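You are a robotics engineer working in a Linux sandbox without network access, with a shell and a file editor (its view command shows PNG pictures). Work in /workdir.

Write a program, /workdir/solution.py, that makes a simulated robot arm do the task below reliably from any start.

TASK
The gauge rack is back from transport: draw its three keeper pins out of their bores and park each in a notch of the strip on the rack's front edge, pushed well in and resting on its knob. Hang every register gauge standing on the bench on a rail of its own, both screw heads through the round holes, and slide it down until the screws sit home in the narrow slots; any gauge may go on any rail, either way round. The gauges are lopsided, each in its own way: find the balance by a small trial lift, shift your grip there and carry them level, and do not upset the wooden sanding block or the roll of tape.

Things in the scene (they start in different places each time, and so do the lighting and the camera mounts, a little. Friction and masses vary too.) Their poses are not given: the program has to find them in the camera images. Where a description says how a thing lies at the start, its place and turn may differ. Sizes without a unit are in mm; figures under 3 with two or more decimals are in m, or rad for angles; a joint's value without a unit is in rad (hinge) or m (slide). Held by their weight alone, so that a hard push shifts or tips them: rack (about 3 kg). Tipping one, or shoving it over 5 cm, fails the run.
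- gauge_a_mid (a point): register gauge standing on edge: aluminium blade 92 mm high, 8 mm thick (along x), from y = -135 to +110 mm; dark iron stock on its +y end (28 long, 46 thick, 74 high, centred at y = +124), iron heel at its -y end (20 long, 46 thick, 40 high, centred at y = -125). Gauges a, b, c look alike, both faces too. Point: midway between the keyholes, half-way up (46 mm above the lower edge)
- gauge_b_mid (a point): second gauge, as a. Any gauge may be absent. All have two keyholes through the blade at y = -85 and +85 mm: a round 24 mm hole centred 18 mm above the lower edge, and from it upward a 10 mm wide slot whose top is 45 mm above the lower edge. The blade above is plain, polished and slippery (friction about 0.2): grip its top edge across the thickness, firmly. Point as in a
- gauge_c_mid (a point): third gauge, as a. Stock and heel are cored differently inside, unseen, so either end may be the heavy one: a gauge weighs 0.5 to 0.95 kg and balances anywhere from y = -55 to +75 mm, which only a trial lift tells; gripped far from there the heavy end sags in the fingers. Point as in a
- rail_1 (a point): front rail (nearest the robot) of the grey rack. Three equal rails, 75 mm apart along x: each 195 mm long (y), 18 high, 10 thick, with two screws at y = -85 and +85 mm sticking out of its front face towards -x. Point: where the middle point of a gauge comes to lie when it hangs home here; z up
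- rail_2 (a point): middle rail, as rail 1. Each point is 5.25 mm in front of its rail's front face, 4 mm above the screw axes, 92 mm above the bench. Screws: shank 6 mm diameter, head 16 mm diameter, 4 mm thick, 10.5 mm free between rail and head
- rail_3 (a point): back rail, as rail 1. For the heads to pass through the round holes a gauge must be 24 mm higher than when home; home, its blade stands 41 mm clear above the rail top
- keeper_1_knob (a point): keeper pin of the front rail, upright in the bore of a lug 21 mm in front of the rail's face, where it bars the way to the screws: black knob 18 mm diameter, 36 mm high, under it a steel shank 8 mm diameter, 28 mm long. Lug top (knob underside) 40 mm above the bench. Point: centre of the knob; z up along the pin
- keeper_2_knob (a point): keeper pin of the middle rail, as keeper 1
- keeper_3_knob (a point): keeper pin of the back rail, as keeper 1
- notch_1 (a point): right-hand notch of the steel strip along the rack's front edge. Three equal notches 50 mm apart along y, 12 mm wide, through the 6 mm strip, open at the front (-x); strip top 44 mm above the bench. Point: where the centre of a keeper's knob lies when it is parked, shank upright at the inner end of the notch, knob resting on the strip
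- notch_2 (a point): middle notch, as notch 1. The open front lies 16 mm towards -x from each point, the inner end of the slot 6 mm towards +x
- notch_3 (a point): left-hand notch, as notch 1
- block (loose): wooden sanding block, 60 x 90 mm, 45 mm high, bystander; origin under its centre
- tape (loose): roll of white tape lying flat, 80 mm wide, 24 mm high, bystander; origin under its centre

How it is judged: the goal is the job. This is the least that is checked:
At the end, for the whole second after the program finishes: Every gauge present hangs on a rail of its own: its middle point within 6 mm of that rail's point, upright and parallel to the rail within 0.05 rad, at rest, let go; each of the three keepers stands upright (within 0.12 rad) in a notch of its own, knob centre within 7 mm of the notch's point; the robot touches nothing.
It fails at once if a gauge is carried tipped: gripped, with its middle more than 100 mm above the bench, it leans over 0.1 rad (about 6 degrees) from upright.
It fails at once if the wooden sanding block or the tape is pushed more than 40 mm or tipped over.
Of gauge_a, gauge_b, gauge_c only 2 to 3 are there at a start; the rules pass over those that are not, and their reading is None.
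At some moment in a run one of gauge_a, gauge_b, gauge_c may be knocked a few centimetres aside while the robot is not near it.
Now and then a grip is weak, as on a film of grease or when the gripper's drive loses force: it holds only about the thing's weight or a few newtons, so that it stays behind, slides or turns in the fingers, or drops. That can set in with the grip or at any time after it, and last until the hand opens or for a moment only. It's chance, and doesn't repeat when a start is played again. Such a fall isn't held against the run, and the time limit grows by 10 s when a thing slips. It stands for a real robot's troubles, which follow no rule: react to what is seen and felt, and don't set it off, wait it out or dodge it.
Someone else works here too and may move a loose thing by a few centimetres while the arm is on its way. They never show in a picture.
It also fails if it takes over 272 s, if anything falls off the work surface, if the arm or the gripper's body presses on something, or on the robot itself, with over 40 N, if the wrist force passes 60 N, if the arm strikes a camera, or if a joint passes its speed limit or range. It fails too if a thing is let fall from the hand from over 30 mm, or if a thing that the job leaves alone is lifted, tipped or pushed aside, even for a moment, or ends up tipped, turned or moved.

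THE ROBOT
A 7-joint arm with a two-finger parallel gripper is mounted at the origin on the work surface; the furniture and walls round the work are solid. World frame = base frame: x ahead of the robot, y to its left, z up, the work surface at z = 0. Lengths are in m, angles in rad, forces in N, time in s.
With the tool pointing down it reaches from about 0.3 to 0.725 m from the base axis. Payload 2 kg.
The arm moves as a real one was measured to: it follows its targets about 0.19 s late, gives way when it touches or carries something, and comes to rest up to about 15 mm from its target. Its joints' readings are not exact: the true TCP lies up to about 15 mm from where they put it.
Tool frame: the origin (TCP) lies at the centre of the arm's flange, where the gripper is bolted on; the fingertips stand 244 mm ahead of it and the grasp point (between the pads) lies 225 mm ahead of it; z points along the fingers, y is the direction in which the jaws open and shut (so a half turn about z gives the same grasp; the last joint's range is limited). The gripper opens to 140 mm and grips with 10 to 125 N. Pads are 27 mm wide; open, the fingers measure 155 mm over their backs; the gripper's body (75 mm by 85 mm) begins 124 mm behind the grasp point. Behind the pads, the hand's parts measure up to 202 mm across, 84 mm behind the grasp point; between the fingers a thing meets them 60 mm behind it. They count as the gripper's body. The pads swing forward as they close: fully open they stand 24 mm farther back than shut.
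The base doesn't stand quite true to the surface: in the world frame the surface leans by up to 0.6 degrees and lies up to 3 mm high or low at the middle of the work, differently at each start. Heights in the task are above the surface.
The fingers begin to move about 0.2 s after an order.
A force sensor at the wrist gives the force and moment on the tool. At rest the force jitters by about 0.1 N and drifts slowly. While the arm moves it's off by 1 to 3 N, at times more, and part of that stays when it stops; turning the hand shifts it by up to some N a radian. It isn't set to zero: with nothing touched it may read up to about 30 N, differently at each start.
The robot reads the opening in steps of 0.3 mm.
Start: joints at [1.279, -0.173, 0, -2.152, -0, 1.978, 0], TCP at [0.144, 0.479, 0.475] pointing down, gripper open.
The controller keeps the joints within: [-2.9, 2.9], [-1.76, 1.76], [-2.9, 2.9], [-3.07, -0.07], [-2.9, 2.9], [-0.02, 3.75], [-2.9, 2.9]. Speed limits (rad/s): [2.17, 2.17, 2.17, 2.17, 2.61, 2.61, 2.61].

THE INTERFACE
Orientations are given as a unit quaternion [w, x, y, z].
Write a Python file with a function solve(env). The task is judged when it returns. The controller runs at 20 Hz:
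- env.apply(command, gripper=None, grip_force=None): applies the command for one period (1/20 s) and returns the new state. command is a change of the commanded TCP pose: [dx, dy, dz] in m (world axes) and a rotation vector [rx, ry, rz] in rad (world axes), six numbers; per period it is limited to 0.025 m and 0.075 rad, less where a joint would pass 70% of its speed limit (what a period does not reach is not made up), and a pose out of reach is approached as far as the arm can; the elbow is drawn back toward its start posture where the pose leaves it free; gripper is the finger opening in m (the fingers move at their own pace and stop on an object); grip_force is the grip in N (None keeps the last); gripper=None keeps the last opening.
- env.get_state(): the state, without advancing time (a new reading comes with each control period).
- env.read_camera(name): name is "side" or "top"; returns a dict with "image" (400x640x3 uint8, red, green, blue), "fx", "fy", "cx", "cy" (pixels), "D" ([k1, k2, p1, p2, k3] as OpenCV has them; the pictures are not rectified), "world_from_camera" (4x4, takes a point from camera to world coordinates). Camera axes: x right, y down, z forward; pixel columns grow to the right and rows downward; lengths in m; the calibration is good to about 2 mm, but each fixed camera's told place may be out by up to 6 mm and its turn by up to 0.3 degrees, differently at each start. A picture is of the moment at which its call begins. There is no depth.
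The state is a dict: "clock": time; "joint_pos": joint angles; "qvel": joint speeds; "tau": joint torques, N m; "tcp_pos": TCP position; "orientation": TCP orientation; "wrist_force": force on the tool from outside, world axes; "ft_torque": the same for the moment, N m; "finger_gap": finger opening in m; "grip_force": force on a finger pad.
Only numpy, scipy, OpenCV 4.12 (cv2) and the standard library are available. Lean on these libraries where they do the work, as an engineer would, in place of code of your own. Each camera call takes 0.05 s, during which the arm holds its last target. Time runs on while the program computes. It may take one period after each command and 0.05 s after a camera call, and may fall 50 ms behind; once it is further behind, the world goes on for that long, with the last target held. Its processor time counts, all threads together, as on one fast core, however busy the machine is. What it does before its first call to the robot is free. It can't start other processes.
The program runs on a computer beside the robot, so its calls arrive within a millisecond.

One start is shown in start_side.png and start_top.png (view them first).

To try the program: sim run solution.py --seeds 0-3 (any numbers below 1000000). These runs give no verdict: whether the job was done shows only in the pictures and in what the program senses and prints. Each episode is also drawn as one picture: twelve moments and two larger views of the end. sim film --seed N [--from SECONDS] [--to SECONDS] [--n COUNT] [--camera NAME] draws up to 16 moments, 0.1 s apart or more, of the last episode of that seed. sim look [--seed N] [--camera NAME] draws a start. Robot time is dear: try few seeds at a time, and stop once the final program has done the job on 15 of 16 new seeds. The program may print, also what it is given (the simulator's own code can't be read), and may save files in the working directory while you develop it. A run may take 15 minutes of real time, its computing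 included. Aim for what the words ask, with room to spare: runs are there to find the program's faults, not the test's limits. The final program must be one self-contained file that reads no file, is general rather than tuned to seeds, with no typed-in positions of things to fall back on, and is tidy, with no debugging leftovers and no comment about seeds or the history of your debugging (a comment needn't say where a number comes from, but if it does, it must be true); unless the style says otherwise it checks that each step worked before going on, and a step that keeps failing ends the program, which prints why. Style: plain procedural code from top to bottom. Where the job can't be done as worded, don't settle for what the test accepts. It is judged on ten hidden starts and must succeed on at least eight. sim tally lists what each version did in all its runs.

View /workdir/start_side.png

View /workdir/start_top.png

```bash
cd /workdir; ls -la; sim --help; sim run --help; sim look --help; sim film --help; nproc; python3 -c "import cv2,scipy,numpy;print(cv2.__version__,scipy.__version__,numpy.__version__)"; pip list 2>/dev/null
```

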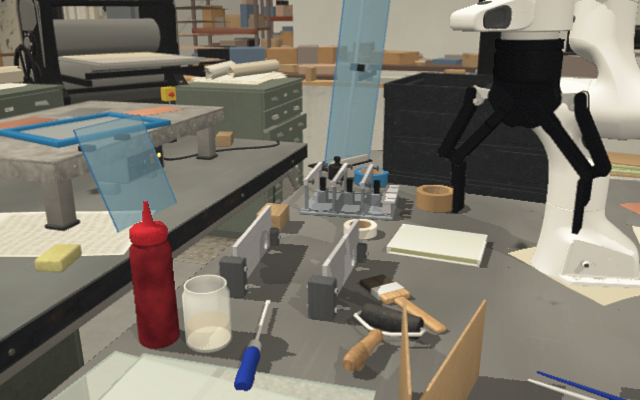

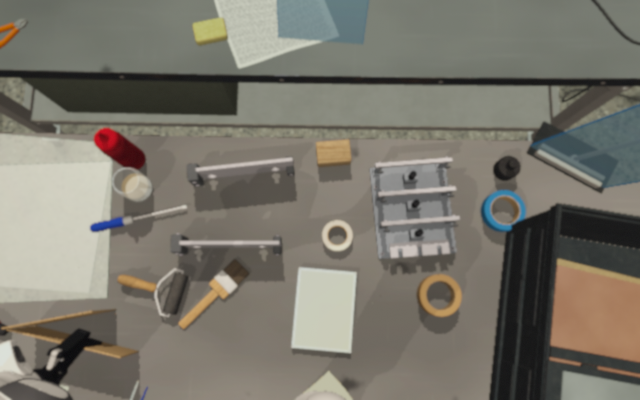

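```text
total 604
drwxr-xr-x  3 agent agent   4096 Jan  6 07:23 .
drwxr-xr-x 23 root  root    4096 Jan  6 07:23 ..
drwxr-xr-x  2 agent agent   4096 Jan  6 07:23 pics
-rw-r--r--  1 agent agent 352415 Jan  1  1970 start_side.png
-rw-r--r--  1 agent agent 246395 Jan  1  1970 start_top.png
usage: sim [-h] {run,look,film,tally} ...

positional arguments:
  {run,look,film,tally}

options:
  -h, --help            show this help message and exit
usage: sim run [-h] [--seeds SEEDS] [--film] program

positional arguments:
  program

options:
  -h, --help     show this help message and exit
  --seeds SEEDS
  --film
usage: sim look [-h] [--seed SEED] [--camera CAMERA]

options:
  -h, --help       show this help message and exit
  --seed SEED
  --camera CAMERA
usage: sim film [-h] [--seed SEED] [--from START] [--to STOP] [--n N]
                [--camera CAMERA]

options:
  -h, --help       show this help message and exit
  --seed SEED
  --from START
  --to STOP
  --n N
  --camera CAMERA
4
4.12.0 1.16.1 2.3.5
```

```bash
cd /workdir; for s in 1 2 3; do sim look --seed $s; done; ls pics; sim tally
cat > probe.py <<'E'
import numpy as np, cv2, pickle, os, time
def solve(env):
    s=env.get_state(); print(s)
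    d={}
    for n in ("top","side"):
        c=env.read_camera(n); d[n]=c
        print({k:v for k,v in c.items() if k!='image'})
    d['s']=s
    os.makedirs('data',exist_ok=True)
    pickle.dump(d,open('data/start_%d.pkl'%(time.time()*1000),'wb'))
E
sim run probe.py --seeds 0-1
```

```text
picture: /workdir/pics/look_1.png
picture: /workdir/pics/look_2.png
picture: /workdir/pics/look_3.png
look_1.png
look_2.png
look_3.png
no runs yet
seed 0: ran (1.4 s)
  peaks (forces smoothed over 0.04 s; joint_speed as a share of its limit): {'wrist_N': 0.04, 'joint_speed': 0.0}
  printed:
    {'clock': 0.0, 'joint_pos': array([ 1.27897803e+00, -1.74223613e-01, -3.22136909e-04, -2.15096888e+00,
           -2.55349858e-07,  1.97857104e+00,  5.95068152e-06]), 'qvel': array([-0.00231331, -0.00110262, -0.00175145,  0.00048661,  0.0012782 ,
            0.00351378,  0.00029641]), 'tau': array([ -0.02550998, -25.35246675,  -0.18353603,  23.64388761,
             0.65158256,   2.46255782,  -0.04009325]), 'tcp_pos': array([0.14401807, 0.47885125, 0.47586891]), 'orientation': array([-5.66991694e-04,  8.02496895e-01,  5.96655595e-01,  7.15992217e-04]), 'wrist_force': array([  7.28175408,  13.97139114, -23.40053946]), 'ft_torque': array([ 0.35904262, -0.45498513, -0.16170439]), 'grip_force': 0.0, 'finger_gap': 0.139988}
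    {'fx': 526.3565010666279, 'fy': 526.3565010666279, 'cx': 319.43971004811965, 'cy': 194.7085014395022, 'D': array([0.04940122, 0.        , 0.        , 0.        , 0.        ]), 'world_from_camera': array([[ 0.00259717, -0.98460628,  0.17476766,  0.31967683],
           [-0.99999134, -0.00198869,  0.00365667, -0.01146286],
           [-0.00325282, -0.17477565, -0.98460291,  1.37966484],
           [ 0.        ,  0.        ,  0.        ,  1.        ]])}
    {'fx': 558.0613617892095, 'fy': 558.0613617892095, 'cx': 319.17342776919145, 'cy': 194.54337961488085, 'D': array([-0.02322112,  0.        ,  0.        ,  0.        ,  0.        ]), 'world_from_camera': array([[-0.95192808, -0.07614885,  0.29670571,  0.13434329],
           [-0.30592893,  0.28536637, -0.90828053,  1.17855293],
           [-0.01550532, -0.9553886 , -0.2949444 ,  0.47715141],
           [ 0.        ,  0.        ,  0.        ,  1.        ]])}
seed 1: ran (1.4 s)
  peaks (forces smoothed over 0.04 s; joint_speed as a share of its limit): {'wrist_N': 0.04, 'joint_speed': 0.0}
  printed:
    {'clock': 0.0, 'joint_pos': array([ 1.27898961e+00, -1.74212807e-01, -2.89026336e-04, -2.15097161e+00,
            7.59305955e-07,  1.97858470e+00, -1.64449639e-06]), 'qvel': array([-0.0020173 , -0.00015936,  0.00270111,  0.00219169,  0.00159571,
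            0.00166449,  0.00086842]), 'tau': array([ -0.19175874, -25.0902735 ,  -0.36937359,  23.71643023,
             0.66899084,   2.49192784,  -0.03907484]), 'tcp_pos': array([0.14399679, 0.47886027, 0.47586342]), 'orientation': array([-5.65112936e-04,  8.02481564e-01,  5.96676215e-01,  7.17468737e-04]), 'wrist_force': array([  2.07390215, -13.33654651,  -6.03460995]), 'ft_torque': array([-0.15303833,  0.03551002, -0.14654006]), 'grip_force': 0.0, 'finger_gap': 0.139988}
    {'fx': 526.3565010666279, 'fy': 526.3565010666279, 'cx': 319.43971004811965, 'cy': 194.7085014395022, 'D': array([0.04940122, 0.        , 0.        , 0.        , 0.        ]), 'world_from_camera': array([[-0.01906829, -0.98960843,  0.1425186 ,  0.33058444],
           [-0.99980791,  0.01822732, -0.00720407, -0.01372259],
           [ 0.00453148, -0.14262859, -0.98976591,  1.37402687],
           [ 0.        ,  0.        ,  0.        ,  1.        ]])}
    {'fx': 558.0613617892095, 'fy': 558.0613617892095, 'cx': 319.17342776919145, 'cy': 194.54337961488085, 'D': array([-0.02322112,  0.        ,  0.        ,  0.        ,  0.        ]), 'world_from_camera': array([[-9.57170078e-01, -9.09615231e-02,  2.74866228e-01,
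             1.55922091e-01],
           [-2.89525554e-01,  2.98655305e-01, -9.09384386e-01,
             1.18645154e+00],
           [ 6.28731735e-04, -9.50016321e-01, -3.12199607e-01,
             4.93312494e-01],
           [ 0.00000000e+00,  0.00000000e+00,  0.00000000e+00,
             1.00000000e+00]])}
2 run
```

View /workdir/pics/look_1.png

View /workdir/pics/look_2.png

View /workdir/pics/look_3.png

```bash
cd /workdir; ls -la data pics; sim tally
```

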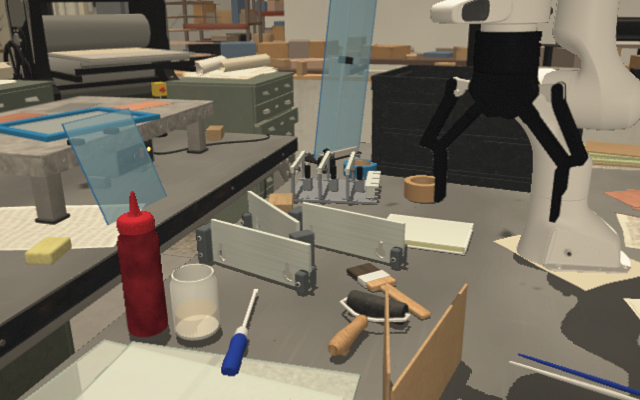

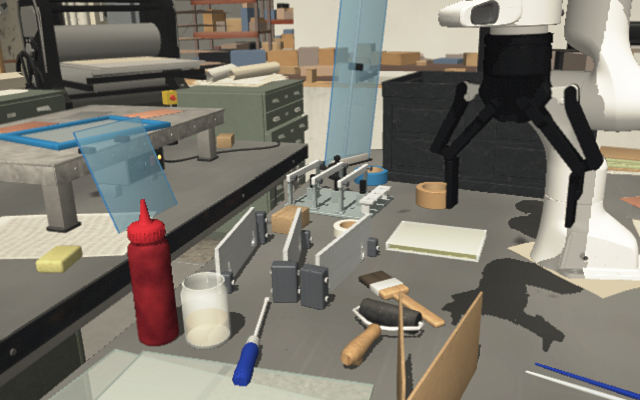

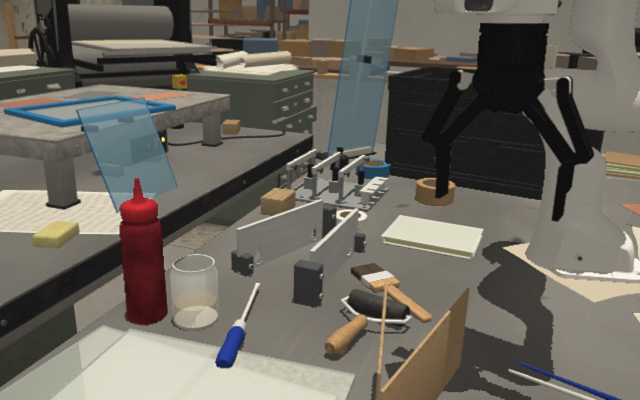

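```text
data:
total 3016
drwxr-xr-x 2 agent agent    4096 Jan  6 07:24 .
drwxr-xr-x 4 agent agent    4096 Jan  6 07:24 ..
-rw-r--r-- 1 agent agent 1537499 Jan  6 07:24 start_1799220287629.pkl
-rw-r--r-- 1 agent agent 1537499 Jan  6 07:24 start_1799220291522.pkl

pics:
total 1052
drwxr-xr-x 2 agent agent   4096 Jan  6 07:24 .
drwxr-xr-x 4 agent agent   4096 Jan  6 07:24 ..
-rw-r--r-- 1 agent agent 351941 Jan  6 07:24 look_1.png
-rw-r--r-- 1 agent agent 358892 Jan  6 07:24 look_2.png
-rw-r--r-- 1 agent agent 353006 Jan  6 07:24 look_3.png
version 1, probe.py: 2 runs, on seeds 0-1; peak wrist force 0 N, highest fall 0 mm
The program as it stands hasn't run.
```

```bash
cd /workdir; rm data/*; cat > probe.py <<'E'
import numpy as np, cv2, pickle, os, time
def solve(env):
    d={}
    for n in ("top","side"):
        d[n]=env.read_camera(n)
    d['s']=env.get_state()
    f='data/tmp_%d.pkl'%(time.time()*1e6)
    pickle.dump(d,open(f,'wb')); print(f)
E
sim run probe.py --seeds 0-19 > log.txt; python3 - <<'E'
import re,os
t=open('log.txt').read()
for s,f in re.findall(r'seed (\d+):.*?(data/tmp_\d+.pkl)',t,re.S): os.rename(f,'data/start_%s.pkl'%s)
import pickle,cv2,numpy as np
for b in range(2):
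  ims=[]
  for s in range(b*9,b*9+9):
    d=pickle.load(open(f'data/start_{s}.pkl','rb')); ims.append(cv2.resize(d['top']['image'][100:330,130:530,::-1],None,fx=1.5,fy=1.5,interpolation=cv2.INTER_CUBIC))
  cv2.imwrite(f'm{b}.png',np.vstack([np.hstack(ims[i*3:i*3+3]) for i in range(3)]))
E
tail -8 log.txt
```

View /workdir/m0.png

View /workdir/m1.png

```text
  peaks (forces smoothed over 0.04 s; joint_speed as a share of its limit): {'wrist_N': 0.05, 'joint_speed': 0.0}
  printed:
    data/tmp_1799220391961947.pkl
seed 19: ran (1.4 s)
  peaks (forces smoothed over 0.04 s; joint_speed as a share of its limit): {'wrist_N': 0.05, 'joint_speed': 0.0}
  printed:
    data/tmp_1799220392984238.pkl
20 run
```

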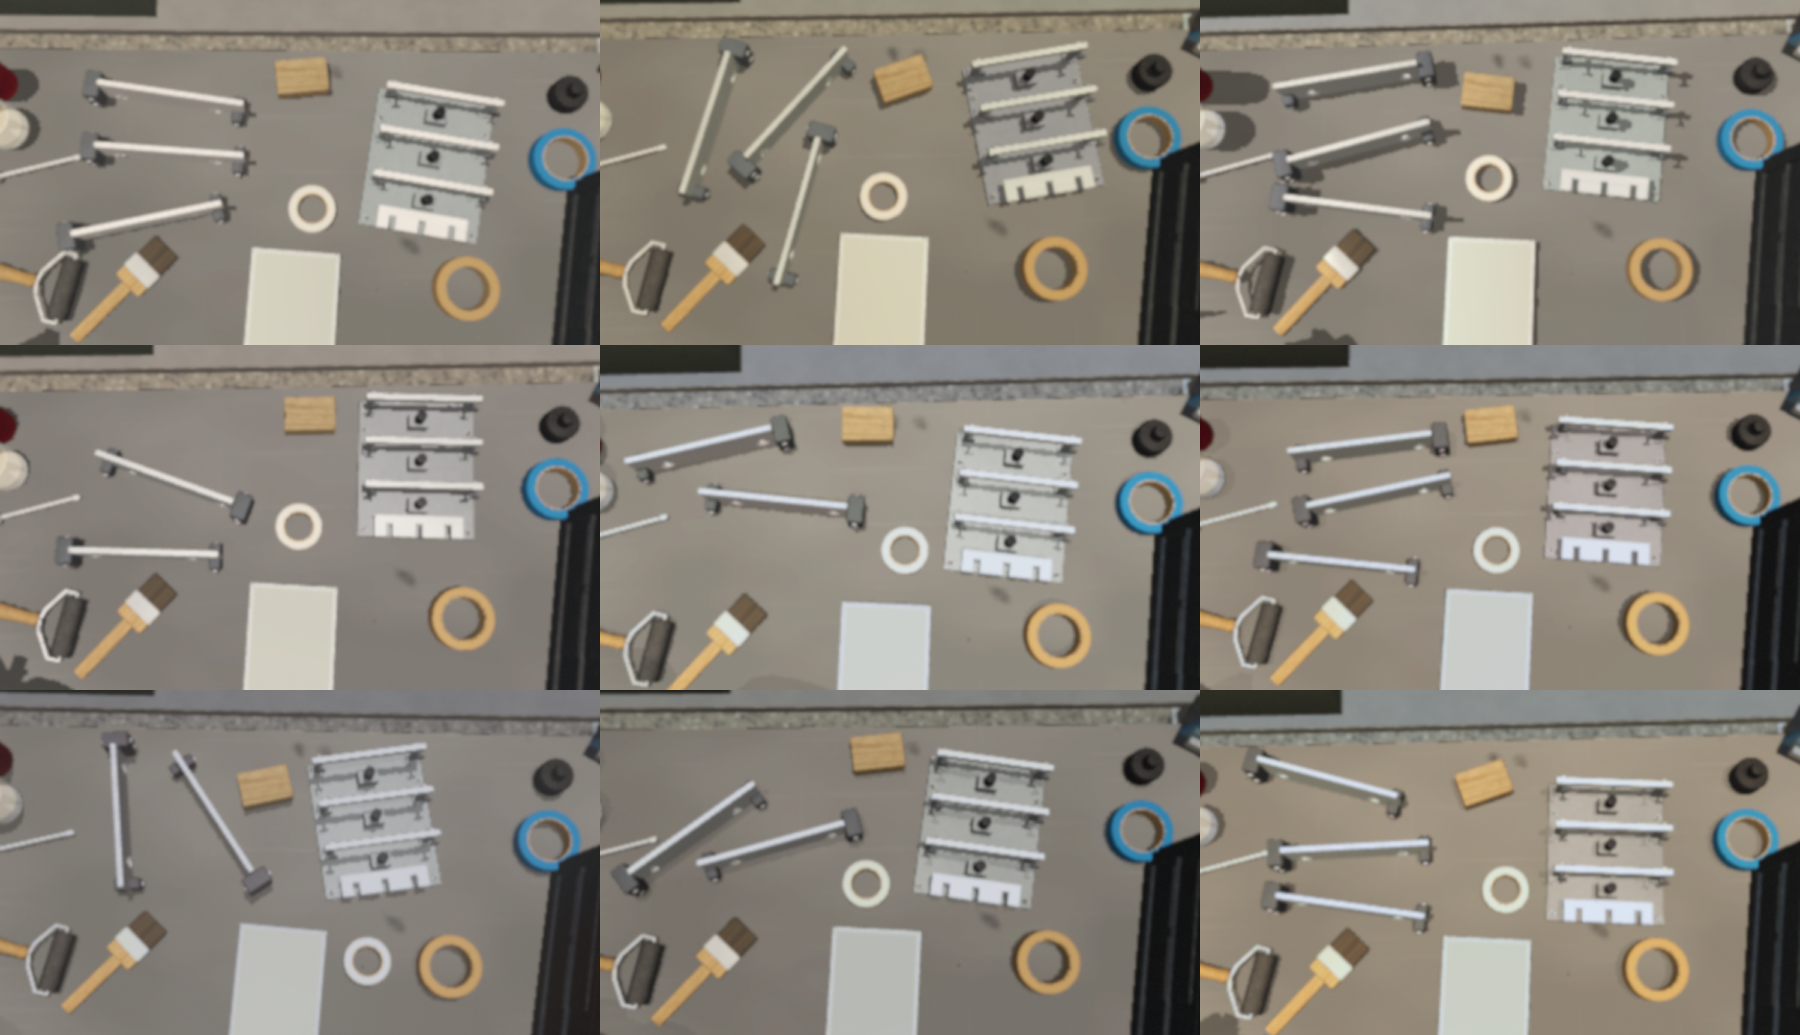

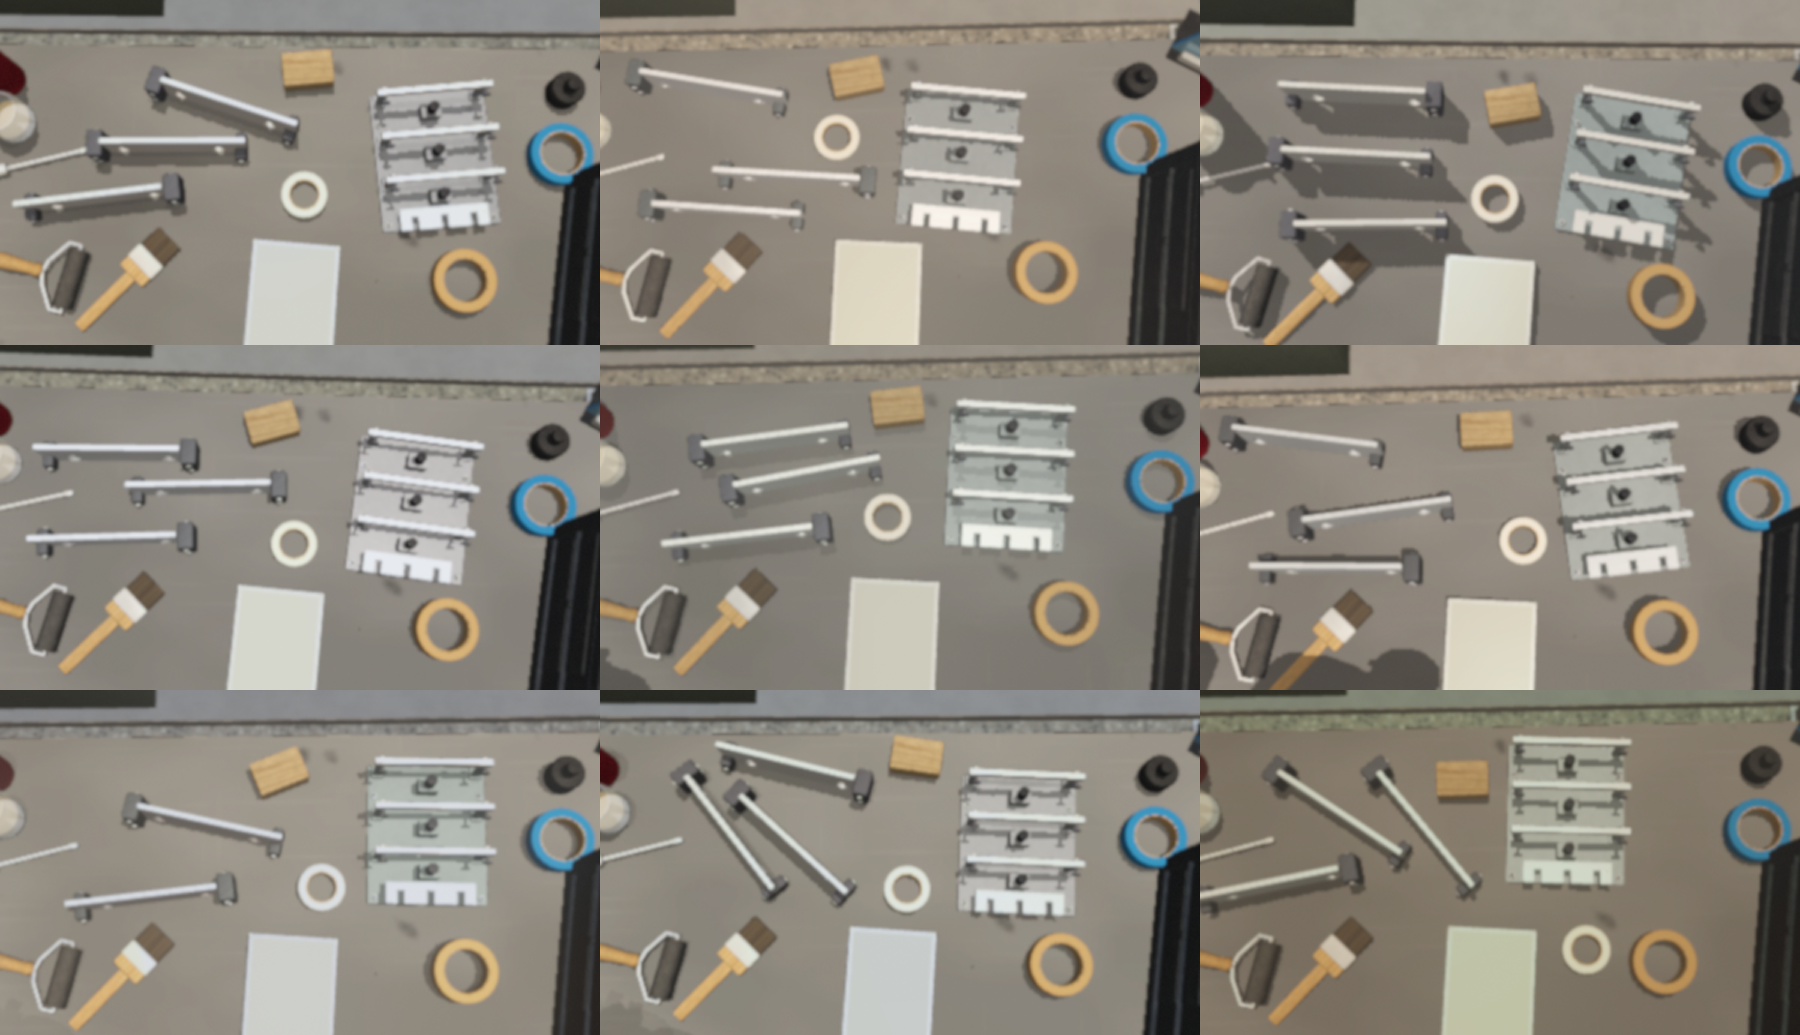

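```bash
cd /workdir; python3 - <<'E'
import pickle,cv2,numpy as np
rows=[]
for s in (0,3):
    d=pickle.load(open(f'data/start_{s}.pkl','rb'))
    a=cv2.resize(d['top']['image'][130:270,350:490,::-1] if s==0 else d['top']['image'][115:255,340:480,::-1],None,fx=5,fy=5,interpolation=cv2.INTER_CUBIC)
    b=cv2.resize(d['side']['image'][135:235,270:420,::-1],None,fx=7,fy=7,interpolation=cv2.INTER_CUBIC)
    rows.append(np.hstack([a,b]))
cv2.imwrite('m0.png',np.vstack(rows))
E
```

View /workdir/m0.png

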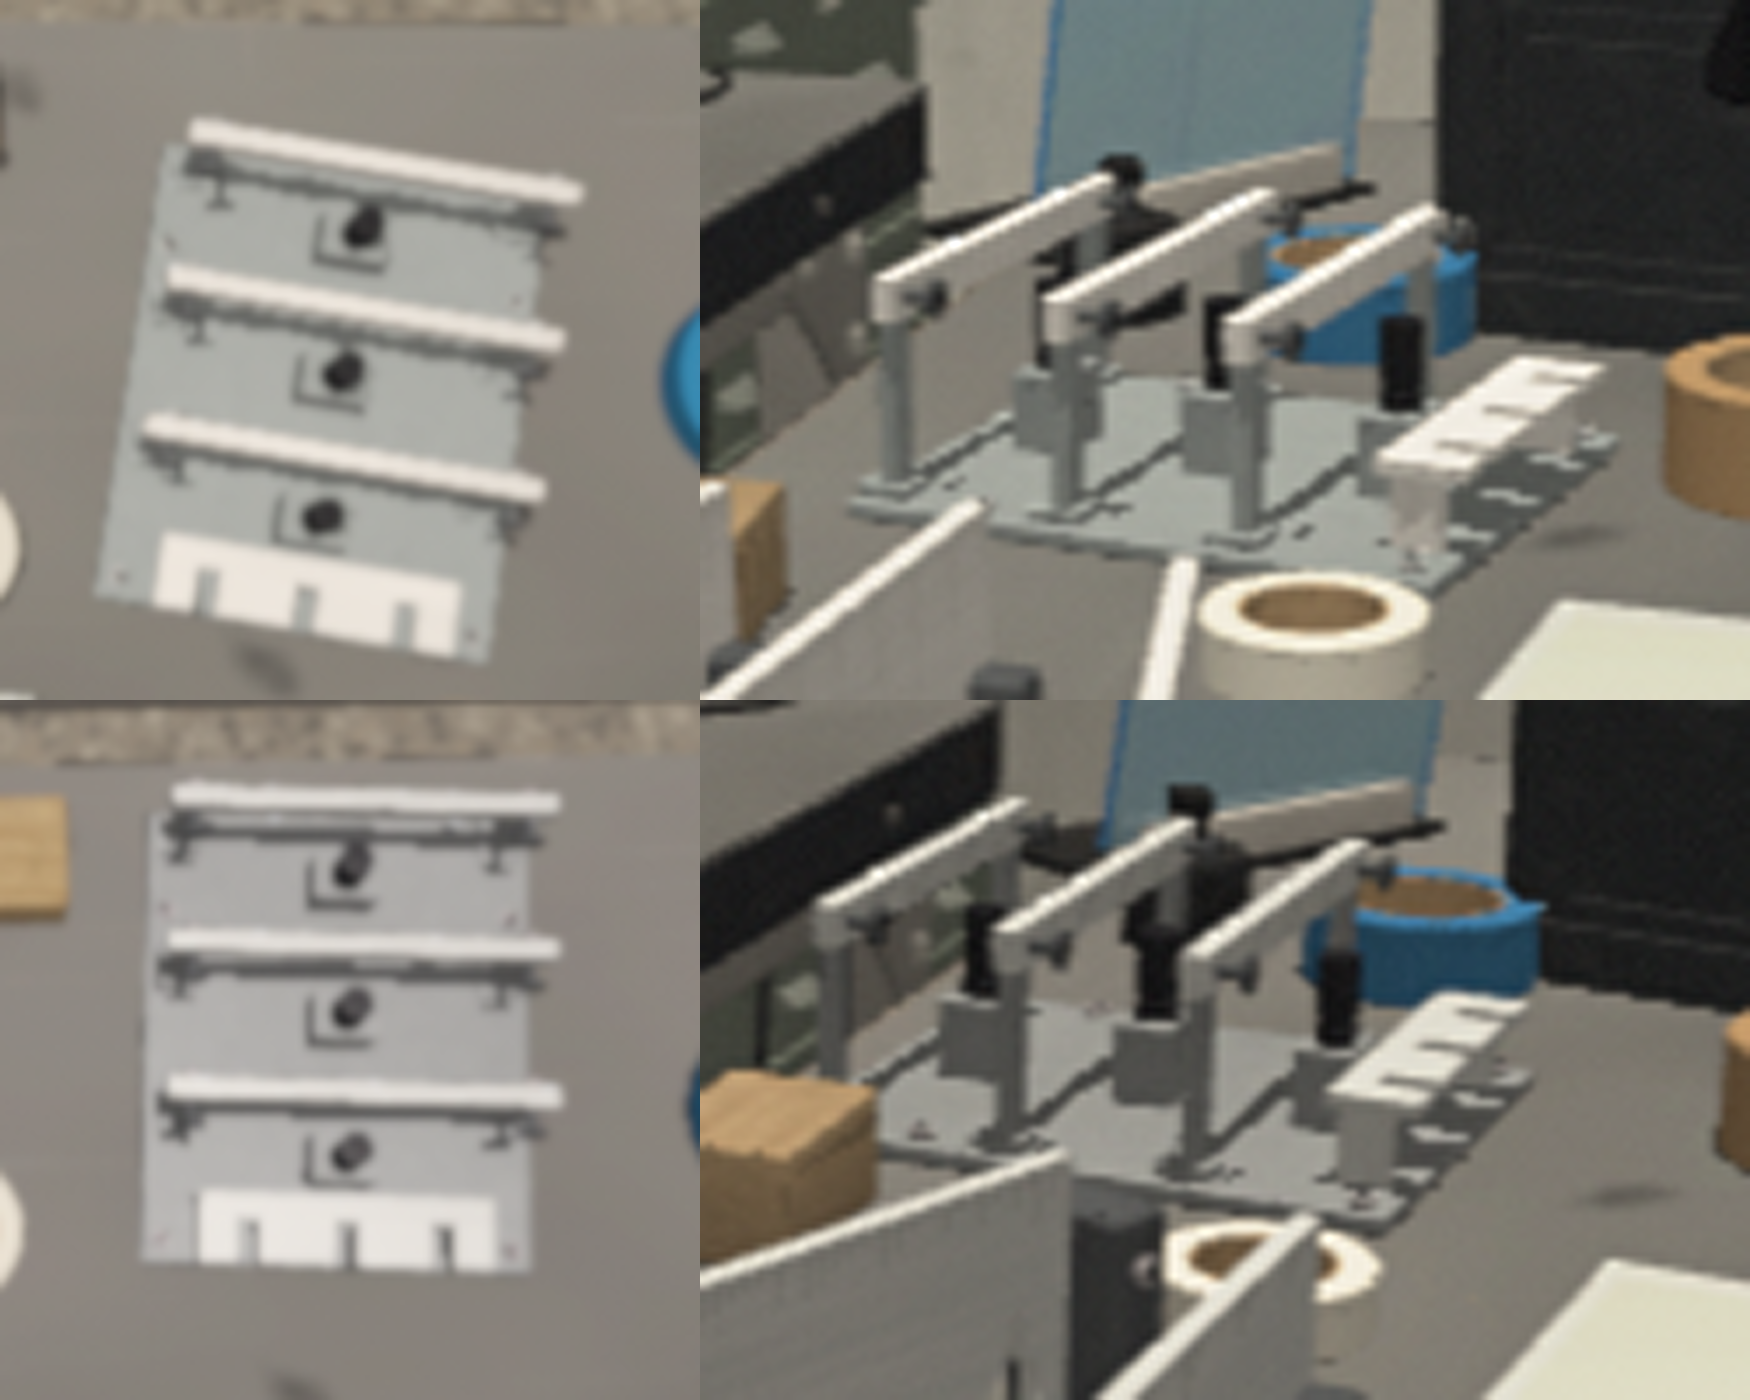

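```bash
cd /workdir; cat > vis.py <<'E'
import numpy as np, cv2
from scipy import ndimage

def project(cam, pts):
    T = np.linalg.inv(cam["world_from_camera"])
    p = np.asarray(pts, float) @ T[:3, :3].T + T[:3, 3]
    x, y = p[..., 0] / p[..., 2], p[..., 1] / p[..., 2]
    k1, k2, p1, p2, k3 = cam["D"]
    r2 = x * x + y * y
    k = 1 + r2 * (k1 + r2 * (k2 + r2 * k3))
    u = x * k + 2 * p1 * x * y + p2 * (r2 + 2 * x * x)
    v = y * k + p1 * (r2 + 2 * y * y) + 2 * p2 * x * y
    return np.stack([cam["fx"] * u + cam["cx"], cam["fy"] * v + cam["cy"]], -1)

def axes(yaw):
    return np.array([np.cos(yaw), np.sin(yaw)]), np.array([-np.sin(yaw), np.cos(yaw)])

def plan_view(cam, xy, yaw, z, xs, ys, img=None):
    ex, ey = axes(yaw)
    g = xy + xs[:, None, None] * ex + ys[None, :, None] * ey
    uv = project(cam, np.dstack([g, np.full(g.shape[:2], z)])).astype(np.float32)
    if img is None: img = cam["image"].min(axis=2).astype(np.float32)
    return cv2.remap(img, uv[..., 0], uv[..., 1], cv2.INTER_CUBIC, borderMode=cv2.BORDER_REPLICATE)
E
python3 - <<'E'
from vis import *
import pickle
rows=[]
for s in (0,1,2,3,11,17):
    d=pickle.load(open(f'data/start_{s}.pkl','rb'))
    v=plan_view(d['top'],np.array([0,0.]),0,.095,np.arange(.8,.25,-.0012),np.arange(.55,-.5,-.0012))
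    for x in np.arange(.3,.8,.1): v[int((.8-x)/.0012),::4]=255
    for y in np.arange(-.4,.55,.1): v[::4,int((.55-y)/.0012)]=255
    rows.append(v)
cv2.imwrite('m0.png',np.vstack([np.hstack(rows[i:i+2]) for i in (0,2,4)]))
E
```

View /workdir/m0.png

```text
[ WARN:0@1.234] global loadsave.cpp:1063 imwrite_ Unsupported depth image for selected encoder is fallbacked to CV_8U.
```

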